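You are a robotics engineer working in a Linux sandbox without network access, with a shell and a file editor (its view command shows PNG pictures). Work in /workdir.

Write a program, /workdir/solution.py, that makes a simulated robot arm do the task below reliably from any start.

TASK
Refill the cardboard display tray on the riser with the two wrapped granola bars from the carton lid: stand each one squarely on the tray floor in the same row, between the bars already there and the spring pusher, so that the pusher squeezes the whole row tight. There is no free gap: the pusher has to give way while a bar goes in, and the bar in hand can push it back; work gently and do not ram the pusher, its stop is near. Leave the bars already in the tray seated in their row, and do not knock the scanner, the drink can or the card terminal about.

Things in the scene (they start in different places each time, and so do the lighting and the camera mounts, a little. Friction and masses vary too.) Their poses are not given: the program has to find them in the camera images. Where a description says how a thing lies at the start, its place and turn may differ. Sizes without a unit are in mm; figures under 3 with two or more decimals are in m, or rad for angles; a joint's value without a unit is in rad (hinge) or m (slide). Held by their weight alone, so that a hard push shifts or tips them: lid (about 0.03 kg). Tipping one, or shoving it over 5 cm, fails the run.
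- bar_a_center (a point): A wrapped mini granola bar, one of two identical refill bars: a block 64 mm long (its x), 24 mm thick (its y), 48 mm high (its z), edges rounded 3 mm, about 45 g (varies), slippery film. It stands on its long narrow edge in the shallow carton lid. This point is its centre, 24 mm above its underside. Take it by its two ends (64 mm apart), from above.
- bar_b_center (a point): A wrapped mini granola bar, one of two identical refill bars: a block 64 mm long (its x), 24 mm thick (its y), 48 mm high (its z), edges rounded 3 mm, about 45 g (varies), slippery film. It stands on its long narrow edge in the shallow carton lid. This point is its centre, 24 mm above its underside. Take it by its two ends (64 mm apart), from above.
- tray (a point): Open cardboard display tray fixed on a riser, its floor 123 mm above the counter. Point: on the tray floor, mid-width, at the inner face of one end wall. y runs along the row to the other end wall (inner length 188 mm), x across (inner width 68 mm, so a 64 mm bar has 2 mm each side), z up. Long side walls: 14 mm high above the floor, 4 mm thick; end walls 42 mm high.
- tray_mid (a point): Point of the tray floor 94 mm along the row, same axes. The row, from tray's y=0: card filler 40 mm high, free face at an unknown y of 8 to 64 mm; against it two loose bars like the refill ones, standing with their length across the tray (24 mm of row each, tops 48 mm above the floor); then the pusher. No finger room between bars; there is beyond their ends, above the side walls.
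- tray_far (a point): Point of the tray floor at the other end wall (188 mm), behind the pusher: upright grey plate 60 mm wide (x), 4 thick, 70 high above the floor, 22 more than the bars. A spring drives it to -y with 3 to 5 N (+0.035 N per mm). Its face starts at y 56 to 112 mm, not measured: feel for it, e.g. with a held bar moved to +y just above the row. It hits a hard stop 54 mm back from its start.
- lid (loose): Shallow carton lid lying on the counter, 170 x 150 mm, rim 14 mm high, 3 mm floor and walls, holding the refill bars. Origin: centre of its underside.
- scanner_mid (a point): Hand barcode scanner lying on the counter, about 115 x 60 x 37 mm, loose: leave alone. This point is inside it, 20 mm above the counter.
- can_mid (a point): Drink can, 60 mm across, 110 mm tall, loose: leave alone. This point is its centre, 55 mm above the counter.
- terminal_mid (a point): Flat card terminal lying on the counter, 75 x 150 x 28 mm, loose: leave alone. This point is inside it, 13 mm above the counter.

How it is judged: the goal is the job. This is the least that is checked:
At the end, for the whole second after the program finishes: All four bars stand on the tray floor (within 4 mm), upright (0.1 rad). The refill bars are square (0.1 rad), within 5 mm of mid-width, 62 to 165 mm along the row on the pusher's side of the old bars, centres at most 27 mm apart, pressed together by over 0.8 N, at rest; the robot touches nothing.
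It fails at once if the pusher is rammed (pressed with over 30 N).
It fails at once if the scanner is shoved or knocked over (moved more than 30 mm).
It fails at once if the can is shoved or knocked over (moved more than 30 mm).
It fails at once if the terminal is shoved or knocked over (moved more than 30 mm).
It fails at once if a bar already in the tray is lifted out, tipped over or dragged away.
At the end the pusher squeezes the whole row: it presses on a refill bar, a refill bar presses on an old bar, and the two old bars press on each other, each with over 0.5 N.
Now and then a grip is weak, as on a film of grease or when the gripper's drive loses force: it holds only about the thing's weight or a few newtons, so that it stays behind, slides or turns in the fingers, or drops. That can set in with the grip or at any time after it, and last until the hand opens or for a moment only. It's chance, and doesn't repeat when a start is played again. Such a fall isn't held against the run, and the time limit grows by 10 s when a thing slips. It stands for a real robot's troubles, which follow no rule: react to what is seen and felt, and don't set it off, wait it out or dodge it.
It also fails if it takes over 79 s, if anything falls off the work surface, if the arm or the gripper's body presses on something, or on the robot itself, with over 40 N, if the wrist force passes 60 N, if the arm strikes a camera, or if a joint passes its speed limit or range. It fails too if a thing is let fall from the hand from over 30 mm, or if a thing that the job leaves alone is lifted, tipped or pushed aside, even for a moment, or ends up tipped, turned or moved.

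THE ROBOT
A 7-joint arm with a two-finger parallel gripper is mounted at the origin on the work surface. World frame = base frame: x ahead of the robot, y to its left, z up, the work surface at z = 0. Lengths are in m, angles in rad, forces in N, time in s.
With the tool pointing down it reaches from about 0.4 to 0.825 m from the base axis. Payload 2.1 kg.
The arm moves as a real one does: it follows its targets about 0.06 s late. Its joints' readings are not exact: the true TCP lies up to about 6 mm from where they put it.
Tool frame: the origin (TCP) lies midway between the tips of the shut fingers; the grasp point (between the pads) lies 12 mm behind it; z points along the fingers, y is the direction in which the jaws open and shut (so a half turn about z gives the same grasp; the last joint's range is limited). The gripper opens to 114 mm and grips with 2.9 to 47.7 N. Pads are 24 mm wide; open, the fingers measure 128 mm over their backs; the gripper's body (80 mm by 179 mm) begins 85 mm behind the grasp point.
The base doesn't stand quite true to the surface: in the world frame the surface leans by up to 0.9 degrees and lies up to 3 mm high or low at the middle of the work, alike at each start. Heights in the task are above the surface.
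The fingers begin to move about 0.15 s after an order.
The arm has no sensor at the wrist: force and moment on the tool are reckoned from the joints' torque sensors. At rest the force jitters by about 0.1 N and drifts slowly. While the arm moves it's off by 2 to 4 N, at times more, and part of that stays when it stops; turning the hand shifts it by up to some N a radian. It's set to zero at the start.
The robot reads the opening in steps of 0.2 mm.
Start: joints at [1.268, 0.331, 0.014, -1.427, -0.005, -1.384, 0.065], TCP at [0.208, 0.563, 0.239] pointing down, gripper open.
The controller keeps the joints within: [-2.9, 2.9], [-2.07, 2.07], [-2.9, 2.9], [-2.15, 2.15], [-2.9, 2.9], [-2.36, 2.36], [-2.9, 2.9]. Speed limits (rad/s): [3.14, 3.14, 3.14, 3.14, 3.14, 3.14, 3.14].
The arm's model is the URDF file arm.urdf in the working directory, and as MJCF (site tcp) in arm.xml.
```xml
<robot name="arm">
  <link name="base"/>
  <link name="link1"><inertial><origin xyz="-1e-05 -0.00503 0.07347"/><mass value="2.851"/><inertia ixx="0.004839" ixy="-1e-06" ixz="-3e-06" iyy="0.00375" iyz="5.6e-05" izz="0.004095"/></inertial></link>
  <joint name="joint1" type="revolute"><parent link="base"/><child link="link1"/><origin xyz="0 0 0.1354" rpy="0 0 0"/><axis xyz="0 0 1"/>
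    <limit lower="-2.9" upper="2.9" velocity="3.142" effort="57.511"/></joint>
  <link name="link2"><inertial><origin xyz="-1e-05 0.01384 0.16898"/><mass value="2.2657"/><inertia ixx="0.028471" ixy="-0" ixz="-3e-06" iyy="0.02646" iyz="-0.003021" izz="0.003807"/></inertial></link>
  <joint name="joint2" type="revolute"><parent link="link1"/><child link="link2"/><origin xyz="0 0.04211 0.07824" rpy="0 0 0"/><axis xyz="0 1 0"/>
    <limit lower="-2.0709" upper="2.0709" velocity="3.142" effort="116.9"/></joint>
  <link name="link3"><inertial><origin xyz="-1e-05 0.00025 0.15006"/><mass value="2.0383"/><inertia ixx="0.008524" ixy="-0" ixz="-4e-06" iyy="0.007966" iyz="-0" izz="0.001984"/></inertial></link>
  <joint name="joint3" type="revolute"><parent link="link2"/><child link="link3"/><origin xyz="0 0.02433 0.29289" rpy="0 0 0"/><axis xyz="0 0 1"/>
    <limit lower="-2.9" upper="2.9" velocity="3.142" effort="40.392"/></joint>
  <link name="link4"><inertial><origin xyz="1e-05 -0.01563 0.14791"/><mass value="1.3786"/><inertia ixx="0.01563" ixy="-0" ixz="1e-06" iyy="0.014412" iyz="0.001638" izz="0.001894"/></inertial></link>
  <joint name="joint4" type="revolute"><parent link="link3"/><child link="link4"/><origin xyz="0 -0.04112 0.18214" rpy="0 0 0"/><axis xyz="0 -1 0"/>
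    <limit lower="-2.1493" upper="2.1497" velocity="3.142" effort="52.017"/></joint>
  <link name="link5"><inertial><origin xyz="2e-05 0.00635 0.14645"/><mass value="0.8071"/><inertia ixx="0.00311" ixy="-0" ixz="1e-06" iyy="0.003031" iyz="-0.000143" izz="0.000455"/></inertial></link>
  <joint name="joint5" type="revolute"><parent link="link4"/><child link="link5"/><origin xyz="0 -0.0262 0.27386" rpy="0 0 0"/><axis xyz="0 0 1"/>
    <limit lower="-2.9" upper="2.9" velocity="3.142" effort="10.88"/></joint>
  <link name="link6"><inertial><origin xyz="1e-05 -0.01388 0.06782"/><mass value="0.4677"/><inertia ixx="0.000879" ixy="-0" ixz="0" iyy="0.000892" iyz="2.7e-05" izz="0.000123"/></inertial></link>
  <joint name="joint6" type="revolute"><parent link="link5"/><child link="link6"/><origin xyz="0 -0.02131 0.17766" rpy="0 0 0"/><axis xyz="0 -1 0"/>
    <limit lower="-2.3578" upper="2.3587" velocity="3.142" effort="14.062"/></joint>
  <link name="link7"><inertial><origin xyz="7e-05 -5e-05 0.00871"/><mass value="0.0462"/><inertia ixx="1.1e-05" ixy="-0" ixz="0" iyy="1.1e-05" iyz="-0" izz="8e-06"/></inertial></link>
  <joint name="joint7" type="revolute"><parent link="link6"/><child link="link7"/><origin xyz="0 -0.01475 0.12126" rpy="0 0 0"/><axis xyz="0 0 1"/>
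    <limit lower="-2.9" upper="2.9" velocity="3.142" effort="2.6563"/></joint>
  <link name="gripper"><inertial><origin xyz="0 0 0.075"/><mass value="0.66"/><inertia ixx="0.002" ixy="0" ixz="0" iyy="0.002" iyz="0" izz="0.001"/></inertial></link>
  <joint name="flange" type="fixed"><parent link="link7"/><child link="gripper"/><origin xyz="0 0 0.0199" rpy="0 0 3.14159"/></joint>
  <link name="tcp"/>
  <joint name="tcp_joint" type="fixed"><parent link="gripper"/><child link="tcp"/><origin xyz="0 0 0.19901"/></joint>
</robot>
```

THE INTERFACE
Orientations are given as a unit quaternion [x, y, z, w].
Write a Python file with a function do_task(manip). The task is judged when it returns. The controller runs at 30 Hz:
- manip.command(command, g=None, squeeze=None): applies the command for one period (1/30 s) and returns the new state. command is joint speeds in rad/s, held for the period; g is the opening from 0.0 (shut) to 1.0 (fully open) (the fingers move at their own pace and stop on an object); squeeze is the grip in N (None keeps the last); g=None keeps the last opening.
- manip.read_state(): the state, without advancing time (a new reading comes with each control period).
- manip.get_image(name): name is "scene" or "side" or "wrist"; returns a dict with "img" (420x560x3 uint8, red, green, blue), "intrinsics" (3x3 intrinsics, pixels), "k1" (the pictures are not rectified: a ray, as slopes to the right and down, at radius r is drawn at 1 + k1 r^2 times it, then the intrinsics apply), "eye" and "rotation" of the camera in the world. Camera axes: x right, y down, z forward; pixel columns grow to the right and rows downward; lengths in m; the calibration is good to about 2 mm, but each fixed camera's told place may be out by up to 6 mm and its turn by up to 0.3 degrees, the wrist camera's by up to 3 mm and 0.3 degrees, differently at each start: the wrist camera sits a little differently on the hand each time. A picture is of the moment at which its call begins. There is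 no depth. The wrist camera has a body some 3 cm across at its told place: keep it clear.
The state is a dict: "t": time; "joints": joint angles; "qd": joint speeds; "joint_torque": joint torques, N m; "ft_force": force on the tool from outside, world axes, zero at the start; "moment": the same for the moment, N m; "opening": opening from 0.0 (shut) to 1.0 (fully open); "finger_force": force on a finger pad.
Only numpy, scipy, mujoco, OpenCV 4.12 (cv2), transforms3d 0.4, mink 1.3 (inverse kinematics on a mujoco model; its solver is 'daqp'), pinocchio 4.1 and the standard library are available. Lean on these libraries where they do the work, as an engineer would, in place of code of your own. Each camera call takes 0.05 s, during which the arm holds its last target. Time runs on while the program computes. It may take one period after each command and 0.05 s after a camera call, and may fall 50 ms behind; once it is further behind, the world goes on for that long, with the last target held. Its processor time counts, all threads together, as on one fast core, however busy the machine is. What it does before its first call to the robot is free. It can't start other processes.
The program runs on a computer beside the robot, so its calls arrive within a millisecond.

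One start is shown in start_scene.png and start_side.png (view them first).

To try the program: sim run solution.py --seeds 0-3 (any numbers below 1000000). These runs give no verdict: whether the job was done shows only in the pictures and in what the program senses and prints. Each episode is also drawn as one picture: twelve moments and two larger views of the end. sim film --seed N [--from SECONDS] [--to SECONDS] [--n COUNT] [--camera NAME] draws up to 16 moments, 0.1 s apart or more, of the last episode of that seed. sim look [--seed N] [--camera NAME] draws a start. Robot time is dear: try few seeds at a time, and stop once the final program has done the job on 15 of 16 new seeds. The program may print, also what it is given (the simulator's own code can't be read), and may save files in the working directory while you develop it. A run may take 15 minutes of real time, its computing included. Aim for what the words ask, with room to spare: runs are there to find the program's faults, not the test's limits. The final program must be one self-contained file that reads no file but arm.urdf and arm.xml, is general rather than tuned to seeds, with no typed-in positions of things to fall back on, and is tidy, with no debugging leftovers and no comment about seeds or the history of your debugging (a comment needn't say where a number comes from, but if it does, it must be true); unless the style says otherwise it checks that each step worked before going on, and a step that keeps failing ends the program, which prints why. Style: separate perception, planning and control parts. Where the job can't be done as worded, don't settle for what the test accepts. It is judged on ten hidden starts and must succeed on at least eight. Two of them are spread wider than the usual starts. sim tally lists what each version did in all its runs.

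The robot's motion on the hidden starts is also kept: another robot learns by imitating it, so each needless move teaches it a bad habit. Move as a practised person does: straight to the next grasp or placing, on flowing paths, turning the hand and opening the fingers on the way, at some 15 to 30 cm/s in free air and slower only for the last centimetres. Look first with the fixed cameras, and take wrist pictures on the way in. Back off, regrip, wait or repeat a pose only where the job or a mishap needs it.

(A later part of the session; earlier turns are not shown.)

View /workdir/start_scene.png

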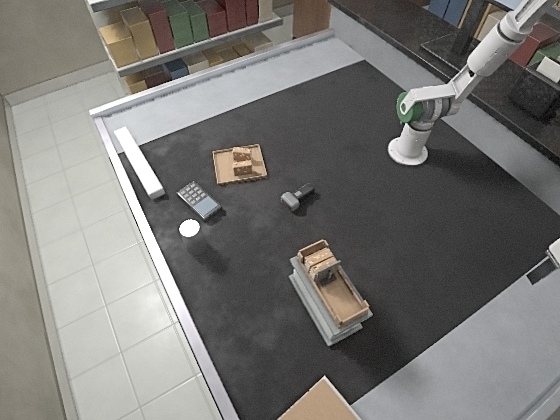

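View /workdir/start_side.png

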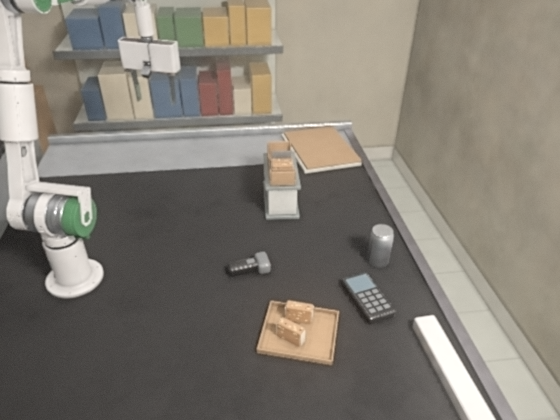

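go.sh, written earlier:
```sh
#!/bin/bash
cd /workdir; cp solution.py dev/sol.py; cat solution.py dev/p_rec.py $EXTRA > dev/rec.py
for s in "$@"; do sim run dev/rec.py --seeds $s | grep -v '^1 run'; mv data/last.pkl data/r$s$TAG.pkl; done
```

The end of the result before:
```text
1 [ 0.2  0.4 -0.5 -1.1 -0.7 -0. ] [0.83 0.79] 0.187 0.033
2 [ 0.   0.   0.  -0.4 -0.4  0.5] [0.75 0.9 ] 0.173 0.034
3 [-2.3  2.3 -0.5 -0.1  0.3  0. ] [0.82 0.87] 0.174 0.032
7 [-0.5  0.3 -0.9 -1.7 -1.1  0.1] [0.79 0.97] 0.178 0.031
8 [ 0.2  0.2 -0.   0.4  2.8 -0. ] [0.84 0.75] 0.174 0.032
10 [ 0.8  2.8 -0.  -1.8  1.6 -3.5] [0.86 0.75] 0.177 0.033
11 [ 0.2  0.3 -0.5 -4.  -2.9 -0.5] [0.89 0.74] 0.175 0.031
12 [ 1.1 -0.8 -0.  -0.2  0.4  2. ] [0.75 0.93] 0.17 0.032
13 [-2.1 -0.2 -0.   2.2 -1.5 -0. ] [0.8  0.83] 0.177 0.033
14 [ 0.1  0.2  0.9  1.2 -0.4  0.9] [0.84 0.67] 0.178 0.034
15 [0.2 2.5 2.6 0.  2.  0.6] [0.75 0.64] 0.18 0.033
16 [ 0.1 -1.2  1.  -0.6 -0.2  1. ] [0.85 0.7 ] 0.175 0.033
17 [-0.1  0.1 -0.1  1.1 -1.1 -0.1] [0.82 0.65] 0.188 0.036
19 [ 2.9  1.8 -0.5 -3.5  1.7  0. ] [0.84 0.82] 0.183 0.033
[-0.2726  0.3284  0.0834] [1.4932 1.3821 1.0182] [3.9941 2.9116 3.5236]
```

```bash
cd /workdir; dev/go.sh 6 2 17
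```

```text
seed 6: ran (22.21 s, 0.23 s of it while the program computed)
  peaks (forces smoothed over 0.04 s; joint_speed as a share of its limit): {'wrist_N': 13.67, 'joint_speed': 0.25}
  printed:
     3.62   refine_bar [603.002 -94.71   24.489] d [-2.653 -4.576] 0.66
     6.38   measure_held [ 3.486  0.175 -5.144] lean -4.2 yaw 3.8 roll 0.1 sup 0.94
     6.38   fit_tray [426.758  36.686 115.603] 84.31 pusher 95.0 (exp 95.0) sup 0.91
     7.47   fit_tray [426.208  36.665 119.769] 84.17 pusher 92.4 (exp 95.0) sup 0.72
     7.47   held_shift 0.0
     8.19   held_shift 0.0
     8.71   held_shift 0.0
     8.71   fit_tray [425.981  36.638 119.446] 84.18 pusher 118.7 (exp 120.0) sup 0.63
    10.09   lower True [-0.152  2.859  1.422] held [ 2.152  0.175 -5.144] open 64.8
    10.96   fit_tray [426.25   36.552 119.017] 84.23 pusher 115.8 (exp 116.4) sup 0.79
     11.0 s: 3 bars stand in the row
    12.74   refine_bar [ 635.869 -146.916   24.647] d [-1.127  2.055] 0.72
    15.69   measure_held [-1.511  0.178 -3.306] lean -2.0 yaw 0.5 roll 0.0 sup 0.81
    15.69   fit_tray [426.866  36.898 116.19 ] 84.30 pusher 116.4 (exp 116.4) sup 0.91
    16.94   fit_tray [426.146  36.445 119.691] 84.23 pusher 116.6 (exp 116.4) sup 0.72
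    16.94   held_shift 0.0
    17.73   held_shift 0.0
    18.27   held_shift 0.0
    18.27   fit_tray [425.706  35.162 118.803] 84.14 pusher 143.3 (exp 142.4) sup 0.66
    19.69   lower True [-0.732  3.238 -0.164] held [-1.889  0.178 -3.306] open 64.2
    20.56   fit_tray [426.172  35.568 117.197] 84.33 pusher 140.5 (exp 140.6) sup 0.79
     20.6 s: 4 bars stand in the row
seed 6 drawn, picture: /workdir/pics/film_41_6.png
seed 2: ran (59.34 s, 4.21 s of it while the program computed)
  peaks (forces smoothed over 0.04 s; joint_speed as a share of its limit): {'wrist_N': 12.05, 'joint_speed': 0.38}
  printed:
     3.86   refine_bar [ 571.021 -201.211   24.182] d [1.639 1.559] 0.70
     6.97   measure_held [-1.604  0.096 -2.923] lean -2.1 yaw 0.7 roll -2.1 sup 0.94
     6.97   fit_tray [454.127 105.039 117.862] 72.75 pusher 98.0 (exp 98.0) sup 0.93
     8.11   fit_tray [453.474 104.915 117.116] 72.93 pusher 97.3 (exp 98.0) sup 0.87
     8.11   held_shift 0.0
     8.82   held_shift 0.0
     9.88   held_shift 0.0
     9.88   fit_tray [452.162 104.488 116.655] 72.65 pusher 127.7 (exp 126.3) sup 0.92
    10.66   held_shift 0.0
    10.66   fit_tray [452.624 104.565 116.618] 72.82 pusher 126.5 (exp 125.9) sup 0.95
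    12.18   lower True [-0.087  3.228 -0.02 ] held [-0.976  0.096 -2.923] open 64.2
    13.04   fit_tray [453.089 104.631 117.224] 72.93 pusher 121.2 (exp 121.3) sup 0.83
     13.0 s: 3 bars stand in the row
    15.32   refine_bar [ 607.131 -263.965   23.549] d [0.744 1.422] 0.72
    18.61   measure_held [ 1.072 -0.698 -2.818] lean -1.9 yaw 0.4 roll 0.1 sup 0.88
    18.61   fit_tray [452.534 105.493 116.158] 72.54 pusher 121.3 (exp 121.3) sup 0.88
    19.86   fit_tray [452.886 104.863 117.122] 72.74 pusher 121.5 (exp 121.3) sup 0.88
    19.86   held_shift 0.0
    20.64   held_shift 0.0
    21.66   held_shift 0.0
    21.66   fit_tray [452.396 104.102 116.102] 72.84 pusher 147.2 (exp 146.3) sup 0.85
    22.44   held_shift 0.0
    22.44   fit_tray [452.373 104.074 116.165] 72.83 pusher 147.3 (exp 146.4) sup 0.85
    23.23   held_shift 0.0
    23.23   fit_tray [452.414 104.085 116.075] 72.85 pusher 147.3 (exp 146.4) sup 0.85
     23.5 s: the gap won't come right
    25.14   measure_held [ 1.549 -0.283 -3.776] lean -2.1 yaw 0.4 roll 0.2 sup 0.75
    26.52   lower True [  0.33  -40.222  48.857] held [ 1.549 -0.283 -3.776] open 64.2
     27.6 s: found [0.481 0.195 0.189] [0. 0. 1.] 1.00 True
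    29.32   refine_bar [481.837 194.5   189.122] d [ 0.347 -0.108] 0.88
    31.40   measure_held [-0.391  0.257 -4.404] lean -1.9 yaw 0.3 roll 0.0 sup 0.75
    31.40   fit_tray [453.332 102.118 116.744] 72.80 pusher 122.1 (exp 121.5) sup 0.75
    32.70   fit_tray [452.928 104.817 117.366] 72.77 pusher 121.5 (exp 122.1) sup 0.87
    32.70   held_shift 0.0
    33.58   held_shift 0.0
    34.53   held_shift 0.0
    34.53   fit_tray [452.344 104.175 116.43 ] 72.81 pusher 147.0 (exp 146.4) sup 0.78
    35.32   held_shift 0.0
    35.32   fit_tray [452.419 104.033 116.075] 72.86 pusher 147.1 (exp 146.4) sup 0.78
    36.10   held_shift 0.0
    36.10   fit_tray [452.396 104.104 116.315] 72.84 pusher 147.3 (exp 146.4) sup 0.78
     36.4 s: the gap won't come right
    38.02   measure_held [-0.242 -0.542 -3.677] lean -1.4 yaw 0.4 roll 0.1 sup 0.75
    39.47   lower True [  0.088 -39.861  47.414] held [-0.242 -0.542 -3.677] open 64.2
     40.5 s: found [0.481 0.195 0.189] [0. 0. 1.] 0.99 True
    42.38   refine_bar [481.088 194.808 189.366] d [-0.397  0.222] 0.91
    44.42   measure_held [ 4.091  0.236 25.991] lean -17.5 yaw 0.3 roll 1.1 sup 0.90
    44.42   fit_tray [453.73  103.075 114.749] 72.75 pusher 120.9 (exp 121.5) sup 0.79
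     44.4 s: the bar doesn't sit square in the fingers
    46.99   lower False [  2.72 -44.36  42.48] held [ 4.091  0.236 25.991] open 64.2
     48.3 s: found [0.485 0.187 0.187] [0. 0. 1.] 1.01 True
    50.05   refine_bar [484.583 187.254 186.749] d [-0.67   0.287] 0.87
    52.10   measure_held [-0.622 -0.57  -4.885] lean -1.9 yaw 0.9 roll 0.0 sup 0.88
    52.10   fit_tray [453.347 102.325 117.164] 72.81 pusher 120.9 (exp 120.9) sup 0.82
    53.35   fit_tray [452.918 104.816 117.066] 72.79 pusher 121.5 (exp 120.9) sup 0.85
    53.35   held_shift 0.0
    54.23   held_shift 0.0
    55.22   held_shift 0.0
    55.22   fit_tray [452.238 104.162 116.279] 72.77 pusher 147.8 (exp 146.4) sup 0.83
    56.77   lower True [-0.097  2.998 -1.862] held [-0.109 -0.57  -4.885] open 64.2
    57.63   fit_tray [453.118 104.447 115.074] 73.06 pusher 144.7 (exp 145.5) sup 0.79
     57.6 s: 4 bars stand in the row
seed 2 drawn, picture: /workdir/pics/film_42_2.png
seed 17: stopped at 79.00 s: out of time (79.0 s, 14.4 s of it while the program computed)
  peaks (forces smoothed over 0.04 s; joint_speed as a share of its limit): {'wrist_N': 16.4, 'joint_speed': 0.58}
  printed:
     3.41   refine_bar [419.    -71.025  25.931] d [0.409 0.156] 0.65
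     5.99   measure_held [-24.031   0.667  17.801] lean -32.3 yaw -0.3 roll 1.5 sup 1.00
     5.99   fit_tray [512.192   7.062 119.347] 83.87 pusher 77.0 (exp 77.0) sup 0.96
      6.0 s: the bar doesn't sit square in the fingers
     8.38   lower False [ -0.132 -39.621  42.782] held [-24.031   0.667  17.801] open 64.2
      9.8 s: found [0.522 0.057 0.186] [ 0.    -0.94   0.342] 0.80 True
    14.46   refine_bar [517.563  61.137 186.005] d [-4.254  4.429] 0.76
     16.0 s: the bar has left the fingers
     17.6 s: found [0.515 0.028 0.179] [0. 1. 0.] 0.79 True
    20.48   refine_bar [512.34   31.078 179.347] d [-2.202  3.141] 0.75
    24.26   measure_held [ 4.136 -0.225  0.256] lean -103.5 yaw 0.1 roll 0.6 sup 0.86
    24.26   fit_tray [511.981   6.962 116.89 ] 83.82 pusher 78.6 (exp 77.0) sup 0.78
     24.3 s: the bar doesn't sit square in the fingers
    26.56   lower True [  0.076 -36.029  53.028] held [ 4.136 -0.225  0.256] open 64.0
     28.4 s: found [0.515 0.044 0.189] [0. 0. 1.] 0.92 True
    30.98   refine_bar [517.146  44.45  188.89 ] d [2.321 0.248] 0.69
    32.83   measure_held [19.618  0.46  17.179] lean 86.6 yaw 1.3 roll 0.4 sup 0.79
    32.83   fit_tray [511.898   7.618 119.058] 83.87 pusher 79.7 (exp 78.6) sup 0.94
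     32.8 s: the bar doesn't sit square in the fingers
    35.23   lower True [  0.206 -40.241  54.732] held [19.618  0.46  17.179] open 64.2
     37.1 s: found [0.516 0.065 0.179] [0. 1. 0.] 0.78 True
    39.74   refine_bar [516.671  51.88  179.058] d [  0.867 -13.063] 0.72
    41.76   measure_held [-23.124   0.091   6.311] lean -48.1 yaw 0.7 roll -1.5 sup 0.81
    41.76   fit_tray [512.124   6.881 118.084] 83.75 pusher 78.1 (exp 79.7) sup 0.76
     41.8 s: the bar doesn't sit square in the fingers
    43.86   lower True [  0.252 -39.762  53.155] held [-23.124   0.091   6.311] open 63.1
     45.5 s: found [0.518 0.059 0.19 ] [0. 0. 1.] 0.96 True
    48.19   refine_bar [519.665  57.811 190.084] d [ 2.024 -1.043] 0.73
    50.14   measure_held [-1.785  0.116 -0.593] lean -1.7 yaw -1.3 roll -0.1 sup 0.75
    50.14   fit_tray [511.927   7.964 120.055] 83.80 pusher 79.4 (exp 78.1) sup 0.83
    51.22   fit_tray [510.949   7.406 119.662] 83.75 pusher 78.2 (exp 79.4) sup 0.80
    51.22   held_shift 0.0
    52.00   held_shift 0.0
    52.45   held_shift 0.0
    52.45   fit_tray [510.45    7.187 119.132] 83.75 pusher 106.5 (exp 104.8) sup 0.91
    54.17   lower False [-0.109  3.139 -4.638] held [-0.317  0.116 -0.593] open 64.2
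     54.2 s: the bar didn't reach the tray floor
     55.5 s: pressing the bar home
     58.7 s: 3 bars stand in the row
    60.15   refine_bar [ 444.811 -145.408   25.608] d [2.002 3.315] 0.75
    62.70   measure_held [-22.445   0.698  20.369] lean -25.1 yaw -0.5 roll 1.4 sup 0.89
    62.70   fit_tray [510.402   6.732 107.055] 84.04 pusher 102.2 (exp 102.2) sup 0.83
     62.7 s: the bar doesn't sit square in the fingers
    65.21   lower False [ -0.365 -41.281  43.607] held [-22.445   0.698  20.369] open 64.2
     66.6 s: found [0.518 0.093 0.179] [0. 0. 1.] 0.97 True
    68.77   refine_bar [519.593  92.155 179.055] d [ 1.139 -1.263] 0.78
    70.78   measure_held [19.738  2.095 17.774] lean 85.9 yaw 0.0 roll 3.2 sup 0.92
    70.78   fit_tray [512.797  15.85  114.156] 83.72 pusher 95.1 (exp 102.2) sup 0.89
     70.8 s: the bar doesn't sit square in the fingers
    73.33   lower True [  0.195 -40.073  52.364] held [19.738  2.095 17.774] open 64.2
     75.2 s: found [0.513 0.053 0.174] [0. 1. 0.] 0.87 True
    77.90   refine_bar [520.641  60.459 174.156] d [7.454 7.756] 0.64
seed 17 drawn, picture: /workdir/pics/film_43_17.png
```

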